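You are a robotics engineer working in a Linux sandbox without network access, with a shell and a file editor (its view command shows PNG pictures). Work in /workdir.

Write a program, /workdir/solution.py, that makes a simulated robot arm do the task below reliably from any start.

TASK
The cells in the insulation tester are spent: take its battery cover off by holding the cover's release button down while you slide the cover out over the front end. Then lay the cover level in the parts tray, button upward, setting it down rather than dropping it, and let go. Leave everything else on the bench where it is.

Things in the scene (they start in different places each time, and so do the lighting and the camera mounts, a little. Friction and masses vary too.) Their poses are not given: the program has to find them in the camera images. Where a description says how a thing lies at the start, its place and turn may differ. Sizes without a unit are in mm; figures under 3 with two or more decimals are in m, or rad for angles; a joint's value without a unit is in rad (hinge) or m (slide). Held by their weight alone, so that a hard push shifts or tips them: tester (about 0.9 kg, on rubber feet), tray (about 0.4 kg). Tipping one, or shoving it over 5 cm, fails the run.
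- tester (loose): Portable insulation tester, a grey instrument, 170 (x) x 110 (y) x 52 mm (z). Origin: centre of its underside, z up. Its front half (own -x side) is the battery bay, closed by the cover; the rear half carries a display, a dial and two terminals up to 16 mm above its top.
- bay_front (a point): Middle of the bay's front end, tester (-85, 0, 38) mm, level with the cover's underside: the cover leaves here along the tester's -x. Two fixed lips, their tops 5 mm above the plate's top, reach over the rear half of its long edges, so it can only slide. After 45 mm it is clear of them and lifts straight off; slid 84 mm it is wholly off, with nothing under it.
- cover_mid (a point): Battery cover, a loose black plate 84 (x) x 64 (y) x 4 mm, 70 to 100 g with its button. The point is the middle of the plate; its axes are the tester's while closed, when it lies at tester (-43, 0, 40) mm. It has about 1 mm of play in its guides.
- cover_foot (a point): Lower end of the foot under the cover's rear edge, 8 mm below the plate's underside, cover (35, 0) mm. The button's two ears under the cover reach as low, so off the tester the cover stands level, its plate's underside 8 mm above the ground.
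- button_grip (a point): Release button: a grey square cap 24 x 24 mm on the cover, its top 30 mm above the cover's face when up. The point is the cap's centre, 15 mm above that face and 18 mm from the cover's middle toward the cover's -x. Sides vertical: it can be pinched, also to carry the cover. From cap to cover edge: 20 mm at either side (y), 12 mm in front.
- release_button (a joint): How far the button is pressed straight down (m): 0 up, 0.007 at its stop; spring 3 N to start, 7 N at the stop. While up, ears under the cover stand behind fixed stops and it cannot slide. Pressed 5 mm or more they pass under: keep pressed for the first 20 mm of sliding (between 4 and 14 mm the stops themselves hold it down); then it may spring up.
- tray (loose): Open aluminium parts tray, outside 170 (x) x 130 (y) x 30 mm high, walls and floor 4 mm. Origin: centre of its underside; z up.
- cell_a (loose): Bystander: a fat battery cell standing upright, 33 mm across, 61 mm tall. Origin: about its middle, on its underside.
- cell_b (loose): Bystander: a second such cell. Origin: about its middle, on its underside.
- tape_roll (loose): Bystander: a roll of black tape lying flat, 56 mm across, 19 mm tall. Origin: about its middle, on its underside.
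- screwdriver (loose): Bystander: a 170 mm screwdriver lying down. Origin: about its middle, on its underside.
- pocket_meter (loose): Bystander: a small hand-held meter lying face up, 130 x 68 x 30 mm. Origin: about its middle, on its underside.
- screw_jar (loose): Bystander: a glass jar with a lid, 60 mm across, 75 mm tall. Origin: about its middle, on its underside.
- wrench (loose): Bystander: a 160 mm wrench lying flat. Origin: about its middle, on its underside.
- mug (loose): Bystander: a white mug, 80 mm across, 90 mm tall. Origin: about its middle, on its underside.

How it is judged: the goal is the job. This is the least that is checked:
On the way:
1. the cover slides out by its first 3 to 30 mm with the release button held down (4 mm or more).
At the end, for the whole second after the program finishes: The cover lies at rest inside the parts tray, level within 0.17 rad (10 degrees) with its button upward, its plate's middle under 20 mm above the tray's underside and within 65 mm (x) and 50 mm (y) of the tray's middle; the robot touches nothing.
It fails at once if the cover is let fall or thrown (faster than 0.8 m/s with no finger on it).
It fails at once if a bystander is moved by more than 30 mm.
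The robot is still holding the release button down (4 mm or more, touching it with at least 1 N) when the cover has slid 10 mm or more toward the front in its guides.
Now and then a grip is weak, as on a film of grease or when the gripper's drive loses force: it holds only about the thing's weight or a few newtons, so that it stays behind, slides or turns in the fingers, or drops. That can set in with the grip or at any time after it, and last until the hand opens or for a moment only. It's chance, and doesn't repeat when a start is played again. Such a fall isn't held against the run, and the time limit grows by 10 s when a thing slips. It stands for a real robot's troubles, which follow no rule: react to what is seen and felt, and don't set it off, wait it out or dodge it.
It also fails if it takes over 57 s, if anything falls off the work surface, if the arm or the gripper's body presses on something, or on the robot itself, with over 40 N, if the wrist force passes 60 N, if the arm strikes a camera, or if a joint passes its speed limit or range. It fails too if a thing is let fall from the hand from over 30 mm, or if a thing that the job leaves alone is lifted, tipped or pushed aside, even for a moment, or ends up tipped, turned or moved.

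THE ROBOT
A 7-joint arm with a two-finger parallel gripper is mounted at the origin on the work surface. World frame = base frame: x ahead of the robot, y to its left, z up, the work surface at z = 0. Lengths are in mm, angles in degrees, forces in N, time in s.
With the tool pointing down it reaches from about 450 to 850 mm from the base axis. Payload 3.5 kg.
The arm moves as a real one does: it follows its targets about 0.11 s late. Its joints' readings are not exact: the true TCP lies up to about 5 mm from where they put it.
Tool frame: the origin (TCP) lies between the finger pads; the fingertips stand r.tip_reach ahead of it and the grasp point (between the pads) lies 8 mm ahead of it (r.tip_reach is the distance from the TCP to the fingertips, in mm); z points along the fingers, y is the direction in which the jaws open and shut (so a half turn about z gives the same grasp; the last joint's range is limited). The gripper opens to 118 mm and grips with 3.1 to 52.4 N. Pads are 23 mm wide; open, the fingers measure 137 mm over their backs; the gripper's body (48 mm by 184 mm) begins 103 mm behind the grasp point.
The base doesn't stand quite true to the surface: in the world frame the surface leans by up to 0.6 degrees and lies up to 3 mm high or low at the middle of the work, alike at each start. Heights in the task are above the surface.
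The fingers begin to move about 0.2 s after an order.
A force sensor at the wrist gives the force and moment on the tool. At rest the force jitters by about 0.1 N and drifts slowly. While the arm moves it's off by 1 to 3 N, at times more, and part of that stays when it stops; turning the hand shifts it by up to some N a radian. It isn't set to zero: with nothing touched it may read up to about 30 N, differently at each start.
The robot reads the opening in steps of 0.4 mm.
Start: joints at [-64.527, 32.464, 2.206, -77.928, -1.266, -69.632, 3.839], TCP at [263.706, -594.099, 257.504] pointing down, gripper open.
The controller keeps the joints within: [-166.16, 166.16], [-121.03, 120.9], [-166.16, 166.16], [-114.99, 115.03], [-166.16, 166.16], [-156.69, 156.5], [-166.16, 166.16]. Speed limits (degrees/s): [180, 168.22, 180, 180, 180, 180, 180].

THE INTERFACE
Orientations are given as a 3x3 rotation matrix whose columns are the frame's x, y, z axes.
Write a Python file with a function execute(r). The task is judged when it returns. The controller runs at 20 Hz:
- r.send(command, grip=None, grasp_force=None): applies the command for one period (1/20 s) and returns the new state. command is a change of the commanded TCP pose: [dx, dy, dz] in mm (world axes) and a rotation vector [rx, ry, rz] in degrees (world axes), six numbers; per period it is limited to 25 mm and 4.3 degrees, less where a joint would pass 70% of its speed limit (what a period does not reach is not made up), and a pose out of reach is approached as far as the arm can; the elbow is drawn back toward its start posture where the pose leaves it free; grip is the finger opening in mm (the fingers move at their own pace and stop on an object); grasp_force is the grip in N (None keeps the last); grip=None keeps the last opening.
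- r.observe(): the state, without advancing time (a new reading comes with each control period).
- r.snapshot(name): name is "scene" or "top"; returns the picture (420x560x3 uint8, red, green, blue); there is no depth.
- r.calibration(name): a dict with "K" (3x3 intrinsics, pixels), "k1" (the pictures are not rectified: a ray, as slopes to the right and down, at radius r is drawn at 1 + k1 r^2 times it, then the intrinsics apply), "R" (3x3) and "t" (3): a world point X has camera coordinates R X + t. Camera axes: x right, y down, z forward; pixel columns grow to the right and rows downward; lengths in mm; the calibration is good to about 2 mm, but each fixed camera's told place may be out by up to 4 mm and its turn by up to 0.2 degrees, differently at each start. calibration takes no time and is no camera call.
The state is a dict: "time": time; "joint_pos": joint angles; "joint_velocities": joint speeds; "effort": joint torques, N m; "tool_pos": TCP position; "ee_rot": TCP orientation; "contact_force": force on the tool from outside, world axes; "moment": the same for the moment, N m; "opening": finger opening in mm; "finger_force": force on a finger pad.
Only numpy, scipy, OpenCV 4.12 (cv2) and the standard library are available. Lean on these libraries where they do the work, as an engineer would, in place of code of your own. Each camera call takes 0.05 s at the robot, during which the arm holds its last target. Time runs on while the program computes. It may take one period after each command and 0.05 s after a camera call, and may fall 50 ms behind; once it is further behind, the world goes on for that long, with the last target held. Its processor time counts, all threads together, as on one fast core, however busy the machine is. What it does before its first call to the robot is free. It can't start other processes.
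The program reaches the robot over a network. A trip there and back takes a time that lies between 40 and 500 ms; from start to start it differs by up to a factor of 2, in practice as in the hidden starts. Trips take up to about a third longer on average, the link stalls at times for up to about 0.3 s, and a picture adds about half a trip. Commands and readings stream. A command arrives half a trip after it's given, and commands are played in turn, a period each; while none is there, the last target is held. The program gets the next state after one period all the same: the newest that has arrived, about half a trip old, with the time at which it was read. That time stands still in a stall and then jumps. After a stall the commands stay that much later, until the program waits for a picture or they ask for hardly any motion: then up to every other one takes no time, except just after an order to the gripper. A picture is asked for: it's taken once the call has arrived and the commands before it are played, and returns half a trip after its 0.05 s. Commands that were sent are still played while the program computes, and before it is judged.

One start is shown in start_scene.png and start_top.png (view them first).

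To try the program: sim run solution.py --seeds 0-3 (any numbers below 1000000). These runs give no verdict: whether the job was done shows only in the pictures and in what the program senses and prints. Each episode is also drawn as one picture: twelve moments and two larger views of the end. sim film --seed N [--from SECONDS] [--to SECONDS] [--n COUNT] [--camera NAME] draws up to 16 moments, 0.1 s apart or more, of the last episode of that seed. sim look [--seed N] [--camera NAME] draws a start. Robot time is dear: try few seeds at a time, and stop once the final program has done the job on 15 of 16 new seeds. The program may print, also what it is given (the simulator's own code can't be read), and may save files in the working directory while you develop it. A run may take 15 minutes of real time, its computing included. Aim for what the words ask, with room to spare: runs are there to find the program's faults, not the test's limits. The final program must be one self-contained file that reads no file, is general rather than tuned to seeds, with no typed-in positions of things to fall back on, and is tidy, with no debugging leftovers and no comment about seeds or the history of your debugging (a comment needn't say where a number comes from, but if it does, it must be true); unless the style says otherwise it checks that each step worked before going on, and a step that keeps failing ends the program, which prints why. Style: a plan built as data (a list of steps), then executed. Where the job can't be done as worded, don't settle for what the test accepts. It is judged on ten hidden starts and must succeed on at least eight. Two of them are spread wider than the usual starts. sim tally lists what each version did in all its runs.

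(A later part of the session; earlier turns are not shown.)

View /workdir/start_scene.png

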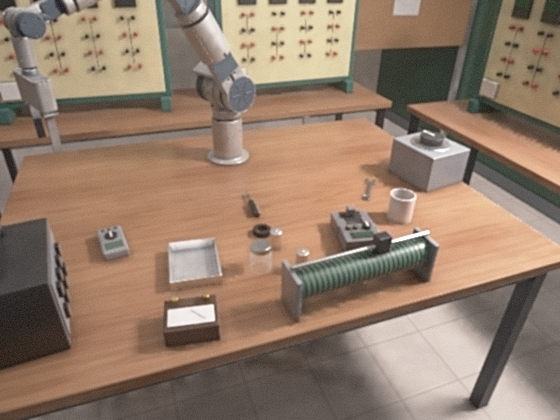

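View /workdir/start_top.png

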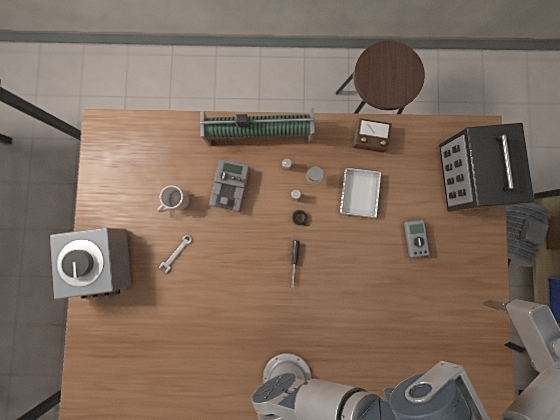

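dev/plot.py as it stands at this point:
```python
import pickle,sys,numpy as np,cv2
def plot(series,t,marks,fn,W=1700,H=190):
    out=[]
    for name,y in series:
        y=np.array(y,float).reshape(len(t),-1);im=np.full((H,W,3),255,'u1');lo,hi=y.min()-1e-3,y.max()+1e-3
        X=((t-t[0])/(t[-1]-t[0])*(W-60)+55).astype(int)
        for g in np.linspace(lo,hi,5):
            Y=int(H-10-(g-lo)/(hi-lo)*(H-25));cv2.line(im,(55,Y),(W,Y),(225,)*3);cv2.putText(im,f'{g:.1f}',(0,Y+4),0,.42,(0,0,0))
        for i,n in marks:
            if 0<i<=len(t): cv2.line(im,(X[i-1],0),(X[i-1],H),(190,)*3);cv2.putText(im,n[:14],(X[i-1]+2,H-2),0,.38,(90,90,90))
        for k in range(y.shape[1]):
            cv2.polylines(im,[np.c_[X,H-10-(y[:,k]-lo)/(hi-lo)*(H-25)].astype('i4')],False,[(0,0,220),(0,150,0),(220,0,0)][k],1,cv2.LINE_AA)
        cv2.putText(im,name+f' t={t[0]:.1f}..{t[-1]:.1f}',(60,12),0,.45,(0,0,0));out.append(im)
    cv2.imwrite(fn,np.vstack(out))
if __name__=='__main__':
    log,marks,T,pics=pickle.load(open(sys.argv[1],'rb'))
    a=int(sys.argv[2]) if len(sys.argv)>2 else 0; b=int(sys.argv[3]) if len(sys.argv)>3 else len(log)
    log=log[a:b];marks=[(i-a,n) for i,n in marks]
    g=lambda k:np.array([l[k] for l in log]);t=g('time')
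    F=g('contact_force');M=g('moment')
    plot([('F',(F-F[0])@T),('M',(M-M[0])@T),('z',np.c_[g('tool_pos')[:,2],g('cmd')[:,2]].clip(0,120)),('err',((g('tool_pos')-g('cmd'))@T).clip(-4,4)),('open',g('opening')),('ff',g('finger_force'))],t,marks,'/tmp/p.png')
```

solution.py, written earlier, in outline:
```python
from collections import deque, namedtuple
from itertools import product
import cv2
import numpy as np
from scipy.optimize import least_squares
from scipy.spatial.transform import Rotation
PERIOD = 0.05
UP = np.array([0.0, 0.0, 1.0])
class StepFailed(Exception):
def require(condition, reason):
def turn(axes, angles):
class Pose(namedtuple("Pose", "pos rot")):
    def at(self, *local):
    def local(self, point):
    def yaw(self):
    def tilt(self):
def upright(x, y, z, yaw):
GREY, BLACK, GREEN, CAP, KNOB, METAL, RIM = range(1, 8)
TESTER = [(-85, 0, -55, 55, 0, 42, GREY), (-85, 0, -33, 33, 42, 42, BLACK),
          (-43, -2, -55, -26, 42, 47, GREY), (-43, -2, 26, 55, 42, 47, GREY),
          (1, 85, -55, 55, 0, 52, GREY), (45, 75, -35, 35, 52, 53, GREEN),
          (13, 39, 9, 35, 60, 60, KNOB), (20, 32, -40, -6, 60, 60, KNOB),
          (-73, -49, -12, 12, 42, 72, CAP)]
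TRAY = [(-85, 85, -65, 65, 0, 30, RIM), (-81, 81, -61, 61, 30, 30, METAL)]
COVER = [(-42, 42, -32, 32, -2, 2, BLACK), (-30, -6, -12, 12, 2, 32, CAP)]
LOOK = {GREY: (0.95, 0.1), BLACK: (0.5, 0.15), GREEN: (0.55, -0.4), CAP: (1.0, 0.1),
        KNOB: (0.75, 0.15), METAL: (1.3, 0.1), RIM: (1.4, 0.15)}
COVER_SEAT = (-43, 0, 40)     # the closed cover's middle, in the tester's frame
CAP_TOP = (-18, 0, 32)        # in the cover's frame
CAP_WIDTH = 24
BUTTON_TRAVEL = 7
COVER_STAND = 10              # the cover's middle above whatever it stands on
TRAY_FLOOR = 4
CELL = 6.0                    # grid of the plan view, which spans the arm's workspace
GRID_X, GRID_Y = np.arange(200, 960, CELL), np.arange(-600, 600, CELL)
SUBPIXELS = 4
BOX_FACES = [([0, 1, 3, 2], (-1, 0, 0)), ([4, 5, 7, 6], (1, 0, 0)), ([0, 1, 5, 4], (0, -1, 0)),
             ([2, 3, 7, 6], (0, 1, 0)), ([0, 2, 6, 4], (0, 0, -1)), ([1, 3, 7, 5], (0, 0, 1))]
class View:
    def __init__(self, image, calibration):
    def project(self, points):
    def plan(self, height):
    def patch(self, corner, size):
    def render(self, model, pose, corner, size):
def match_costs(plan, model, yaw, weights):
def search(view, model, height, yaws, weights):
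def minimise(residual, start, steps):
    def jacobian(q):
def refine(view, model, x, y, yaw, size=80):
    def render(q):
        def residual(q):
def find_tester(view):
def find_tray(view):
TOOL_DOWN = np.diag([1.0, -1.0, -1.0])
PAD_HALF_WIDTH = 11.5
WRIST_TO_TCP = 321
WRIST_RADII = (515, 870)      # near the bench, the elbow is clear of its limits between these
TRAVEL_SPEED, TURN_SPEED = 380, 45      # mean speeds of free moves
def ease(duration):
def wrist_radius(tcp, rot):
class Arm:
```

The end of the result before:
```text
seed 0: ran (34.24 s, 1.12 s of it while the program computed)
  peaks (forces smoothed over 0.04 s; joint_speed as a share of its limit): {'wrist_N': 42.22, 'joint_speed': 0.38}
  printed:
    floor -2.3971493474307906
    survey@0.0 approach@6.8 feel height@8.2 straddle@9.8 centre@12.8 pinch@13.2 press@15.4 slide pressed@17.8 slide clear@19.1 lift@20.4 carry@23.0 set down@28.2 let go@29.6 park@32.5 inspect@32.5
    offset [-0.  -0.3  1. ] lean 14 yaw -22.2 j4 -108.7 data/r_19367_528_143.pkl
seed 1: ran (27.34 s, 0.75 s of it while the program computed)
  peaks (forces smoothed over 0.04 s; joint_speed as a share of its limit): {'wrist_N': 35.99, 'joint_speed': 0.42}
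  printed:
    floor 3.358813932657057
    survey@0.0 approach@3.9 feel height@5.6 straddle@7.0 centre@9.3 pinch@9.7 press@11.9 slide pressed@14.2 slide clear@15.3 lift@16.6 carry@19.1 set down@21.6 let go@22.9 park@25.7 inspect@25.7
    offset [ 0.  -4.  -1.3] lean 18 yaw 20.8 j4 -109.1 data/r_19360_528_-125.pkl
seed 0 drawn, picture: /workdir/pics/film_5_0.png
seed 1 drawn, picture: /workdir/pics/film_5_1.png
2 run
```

```bash
cd /workdir; python3 dev/plot.py data/r_19367_528_143.pkl 90 560; cp /tmp/p.png /tmp/p0.png; python3 dev/plot.py data/r_19360_528_-125.pkl 60 440; sim tally
```

View /tmp/p0.png

View /tmp/p.png

View /workdir/pics/film_5_0.png

View /workdir/pics/film_5_1.png

```text
version 1, probe.py: 2 runs, on seeds 0-1; peak wrist force 0 N, highest fall 0 mm, largest shift of a thing to be left alone 0 mm
version 2, exp1.py: 1 runs, on seeds 0; peak wrist force 19 N, highest fall 0 mm, largest shift of a thing to be left alone 0 mm
version 3, devrun.py: 2 runs, on seeds 0-1; peak wrist force 42 N, highest fall 0 mm, largest shift of a thing to be left alone 0 mm
The program as it stands hasn't run.
```

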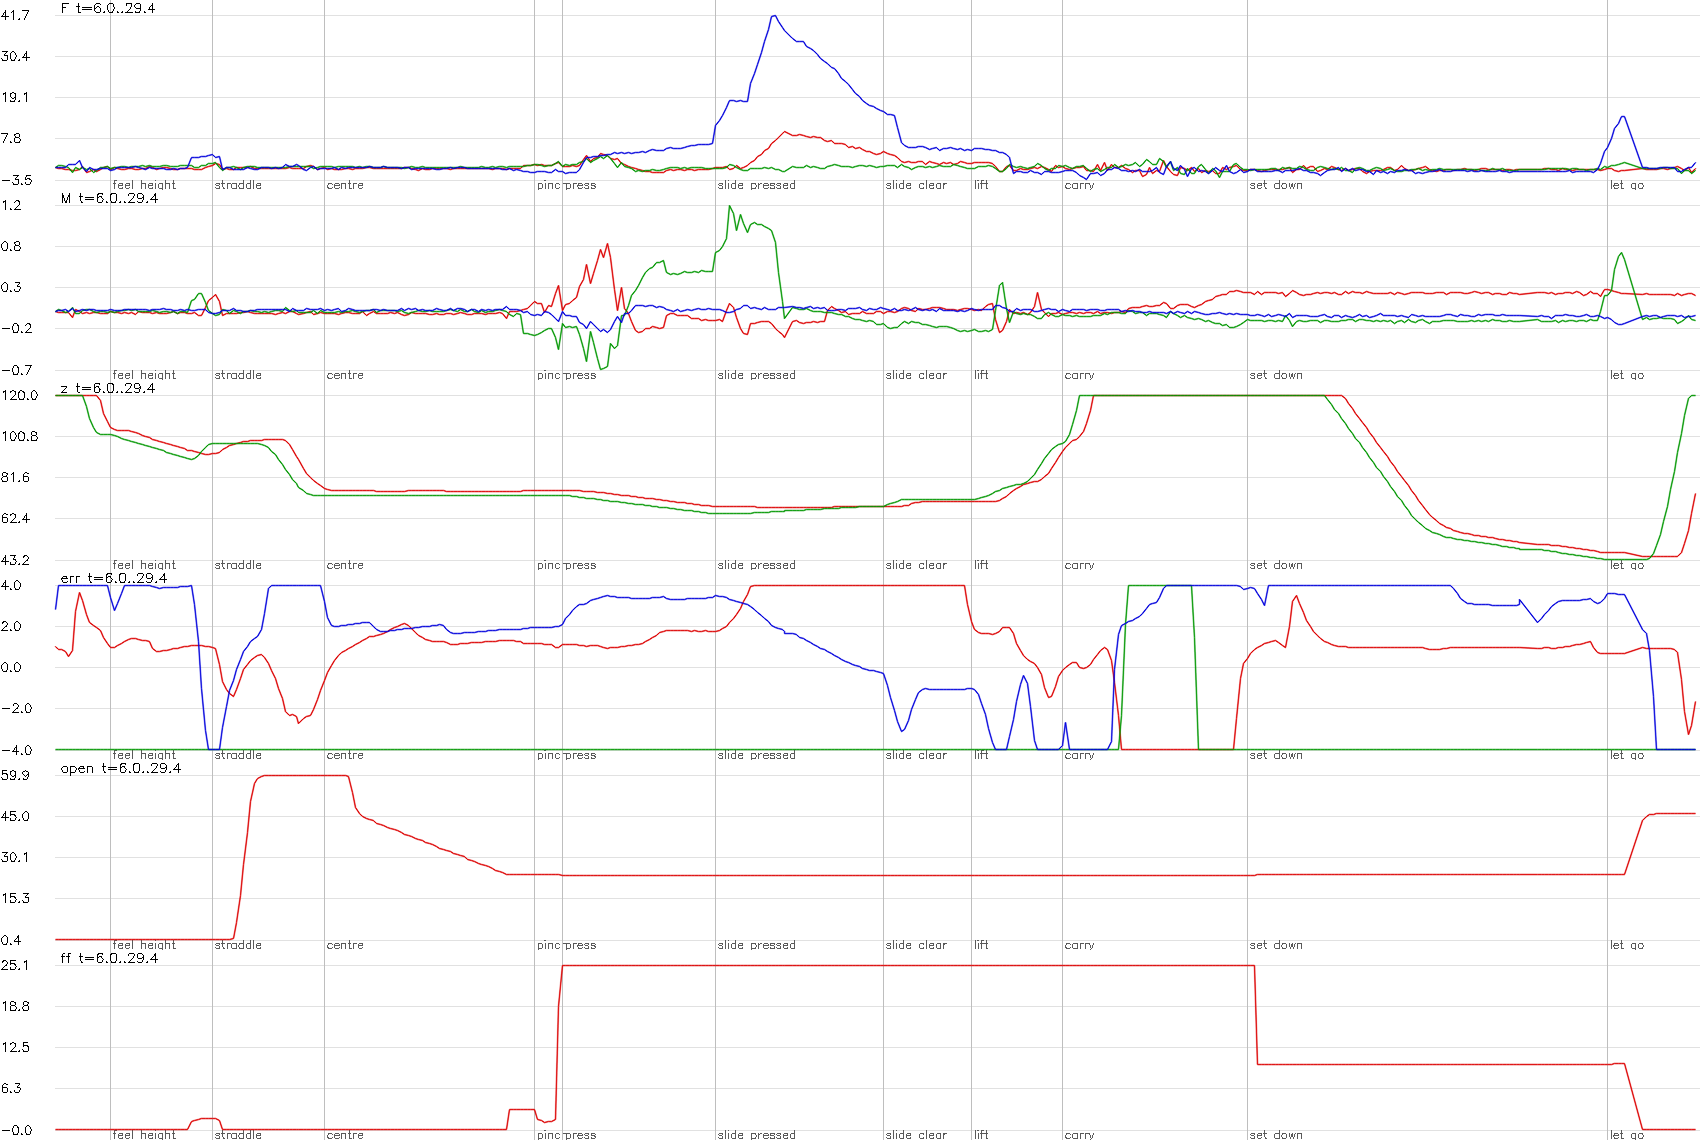

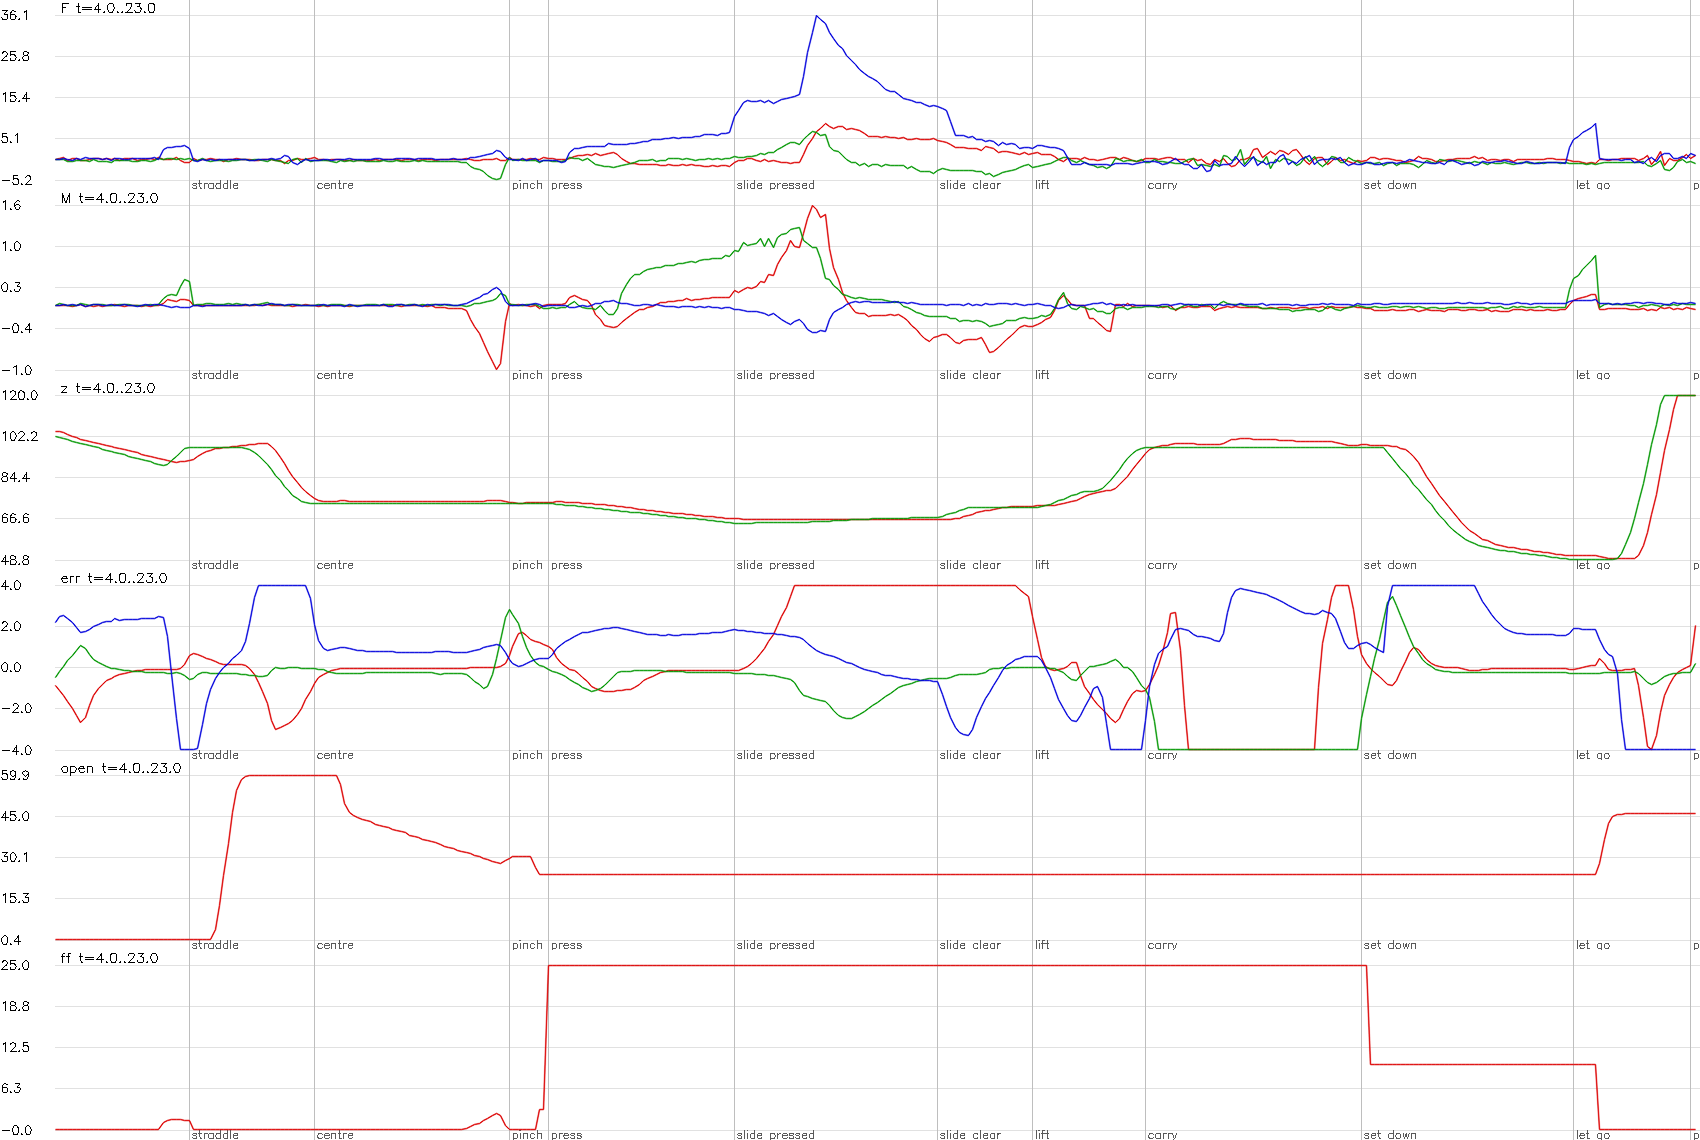

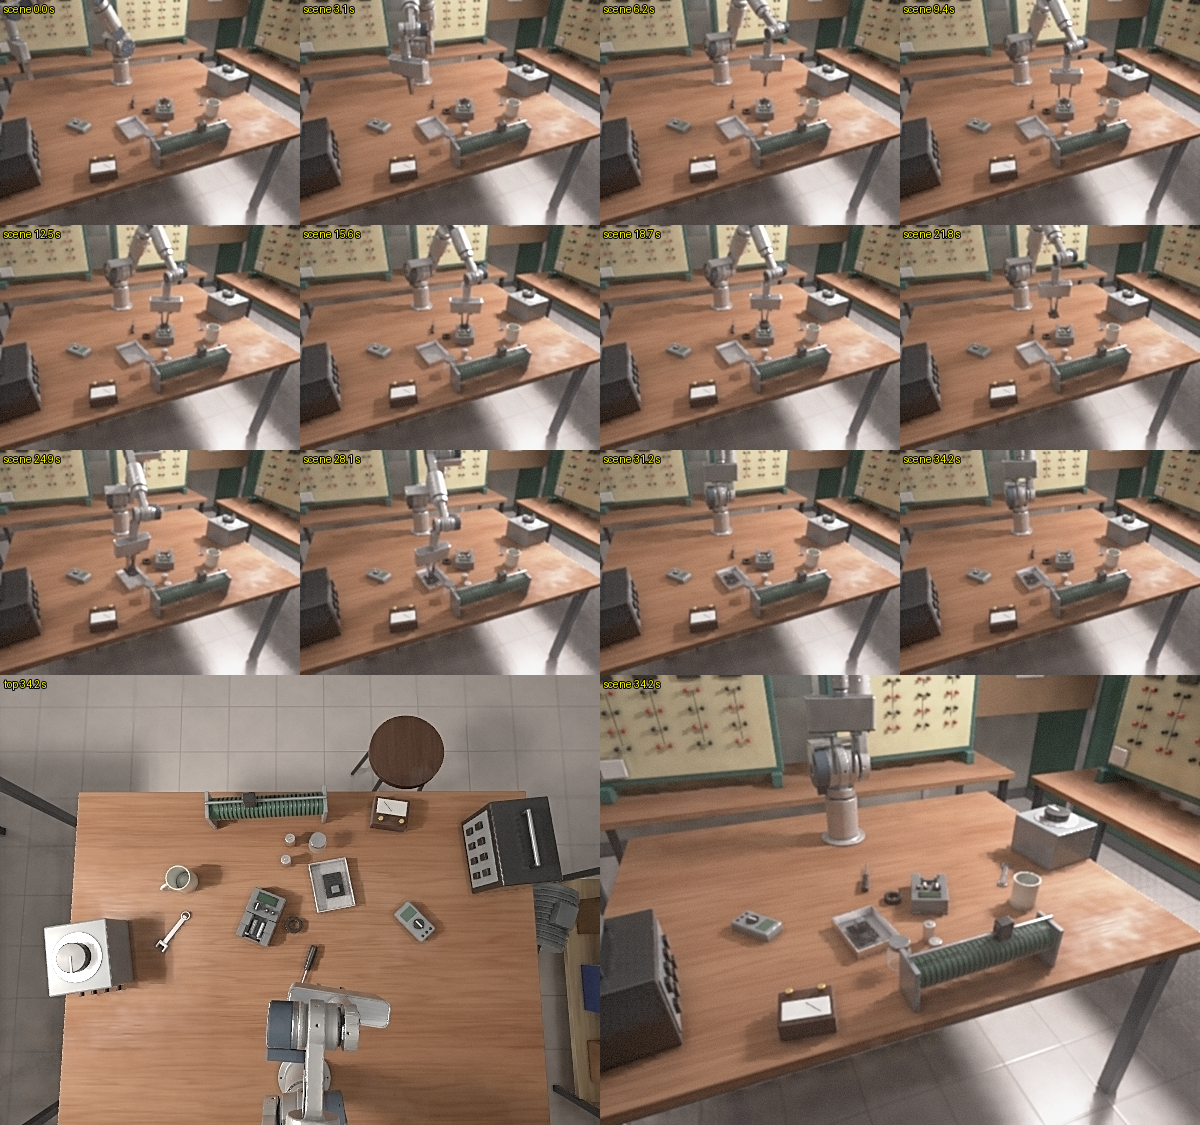

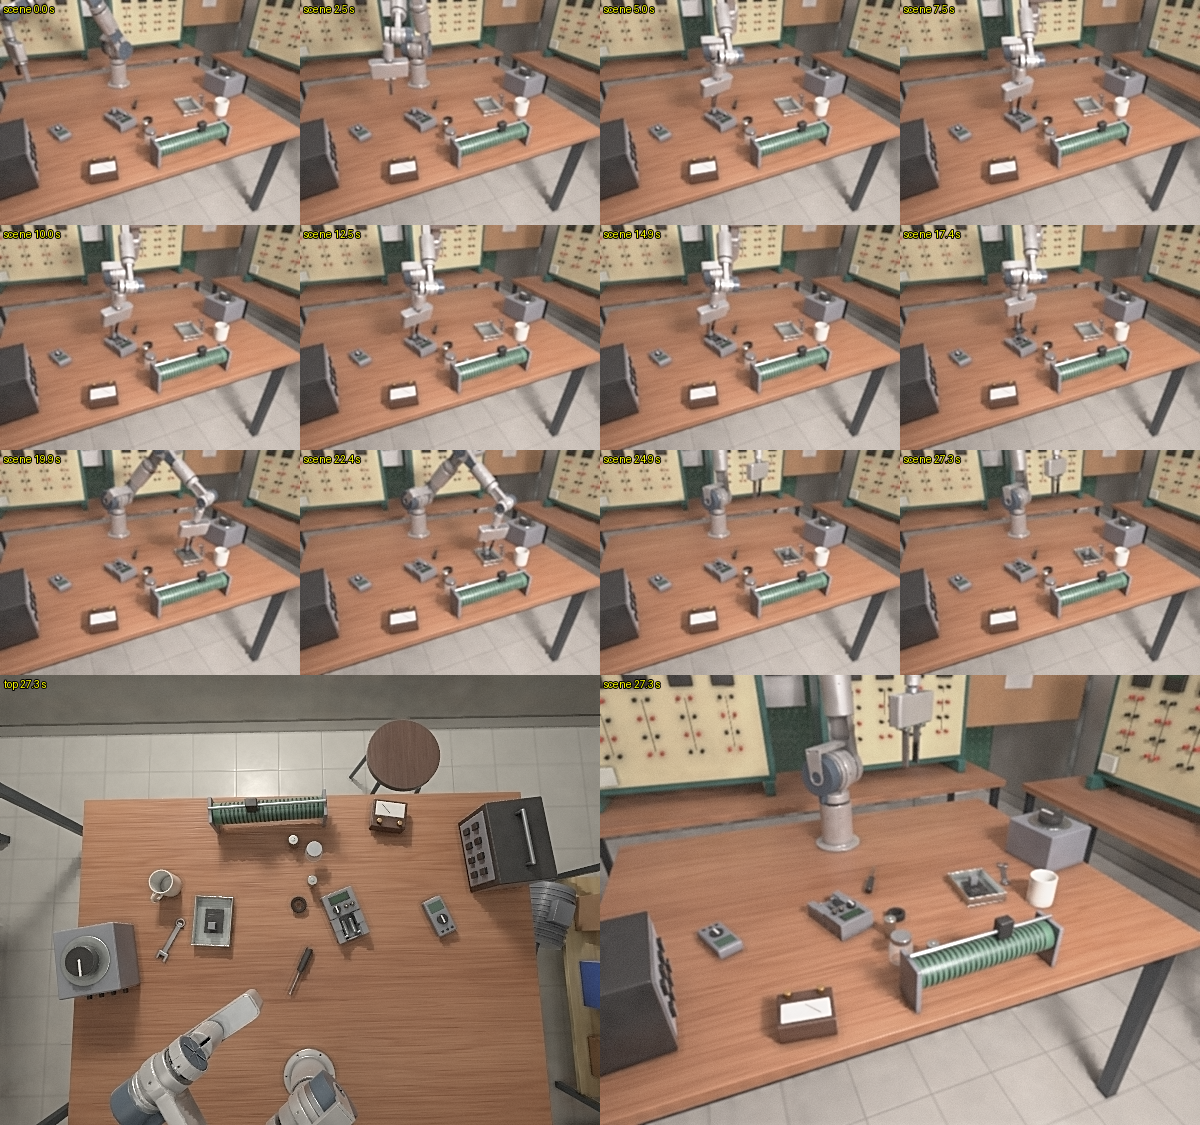

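```bash
cd /workdir; cat > dev/t2.py <<'E'
import sys,time,pickle; sys.path.insert(0,'.')
from solution import *
import solution as S
cv2.setNumThreads(1)
d=pickle.load(open('data/d000.pkl','rb'))
ims=[(d['top'][0],d['top_cal'])]
d=pickle.load(open('data/d001.pkl','rb'))
ims+=[(d['top'][0],d['top_cal'])]
ims+=[(cv2.imread(f'pics/look_{i}.png')[...,::-1],d['top_cal']) for i in range(2,44)]
class Rb:
    tip_reach=19
    def observe(s): return dict(tool_pos=np.zeros(3),ee_rot=np.eye(3),contact_force=np.zeros(3))
    def snapshot(s,n): return im
    def calibration(s,n): return c
o=[]
for im,c in ims:
    j=Job(Rb());t=time.process_time();j.survey();t=time.process_time()-t;v=j.first_views[0]
    cv_=j.in_guides(53);h=j.hand_at(cv_,0,19);g=j.hand_at(j.tray,0,19)
    w=[a.pos-321*a.rot[:,2]-m for a,m in((h,cv_.pos),(g,j.tray.pos))]
    ctl,L,clear=plan_route(j.maps,cv_.pos[:2],j.tray.pos[:2],np.linspace(*w,40)[:,:2])
    print(j.lean,int(L),clear,round(t,2),round(search(v,TESTER,47,range(-180,180,10),(1.2,1))[0],2),round(search(v,TRAY,28,range(-90,90,10),(.6,1))[0],2),end=' | ')
    P=np.stack(np.broadcast_arrays(GRID_X[:,None],GRID_Y,55),-1)
    a=cv2.remap(im.copy(),v.project(P).astype('f4'),None,1)
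    a[j.maps[0]==0]=(0,0,255);a[j.maps[1]==0]=(255,0,0)
    a=cv2.resize(a,None,fx=2,fy=2,interpolation=0)
    p=(bezier(ctl,np.linspace(0,1,12))-[200,-600])/3
    for q in p: cv2.circle(a,(int(q[1]),int(q[0])),18,(0,255,0) if clear else (255,255,0))
    o.append(a[::-1,::-1][20:-20,30:-30])
cv2.imwrite('/tmp/z.png',np.vstack([np.hstack(o[i:i+6]) for i in range(0,42,6)])[...,::-1])
E
OMP_NUM_THREADS=1 python3 dev/t2.py
```

View /tmp/z.png

```text
18 525 True 2.81 0.08 0.07 | 14 397 True 1.94 0.1 0.04 | 14 342 True 1.79 0.11 0.05 | 10 379 True 1.8 0.11 0.05 | 10 611 True 1.71 0.12 0.13 | 10 521 True 1.85 0.14 0.04 | 10 516 True 1.8 0.1 0.06 | 10 627 True 1.76 0.14 0.05 | 10 425 True 1.81 0.12 0.04 | 10 610 True 2.61 0.13 0.05 | 14 544 False 1.83 0.13 0.04 | 18 424 True 2.68 0.13 0.07 | 10 378 True 1.83 0.09 0.11 | 10 586 True 1.81 0.13 0.08 | 10 427 True 1.81 0.13 0.05 | 10 420 True 1.79 0.11 0.07 | 10 391 True 1.89 0.09 0.07 | 10 500 True 1.8 0.1 0.07 | 10 298 True 2.75 0.08 0.07 | 10 444 True 2.64 0.13 0.05 | 10 218 False 2.53 0.1 0.05 | 10 361 True 1.72 0.09 0.07 | 10 610 False 1.81 0.16 0.05 | 10 443 True 1.76 0.09 0.09 | 10 567 True 2.23 0.17 0.05 | 10 483 True 2.44 0.13 0.04 | 10 292 True 2.6 0.1 0.06 | 10 375 True 3.02 0.13 0.05 | 10 633 True 2.06 0.1 0.06 | 10 468 True 1.86 0.13 0.05 | 14 495 True 1.85 0.11 0.05 | 10 401 True 1.8 0.08 0.14 | 10 594 True 1.91 0.11 0.1 | 10 398 True 2.07 0.13 0.05 | 18 509 True 1.86 0.11 0.08 | 22 437 True 1.97 0.12 0.05 | 18 376 True 1.81 0.09 0.05 | 14 348 True 1.93 0.12 0.06 | 10 364 True 1.71 0.09 0.06 | 10 586 True 1.73 0.09 0.05 | 10 322 True 1.8 0.13 0.07 | 10 427 True 1.79 0.15 0.04 | 14 443 True 1.77 0.17 0.05 | 10 368 True 1.77 0.14 0.05 |
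```

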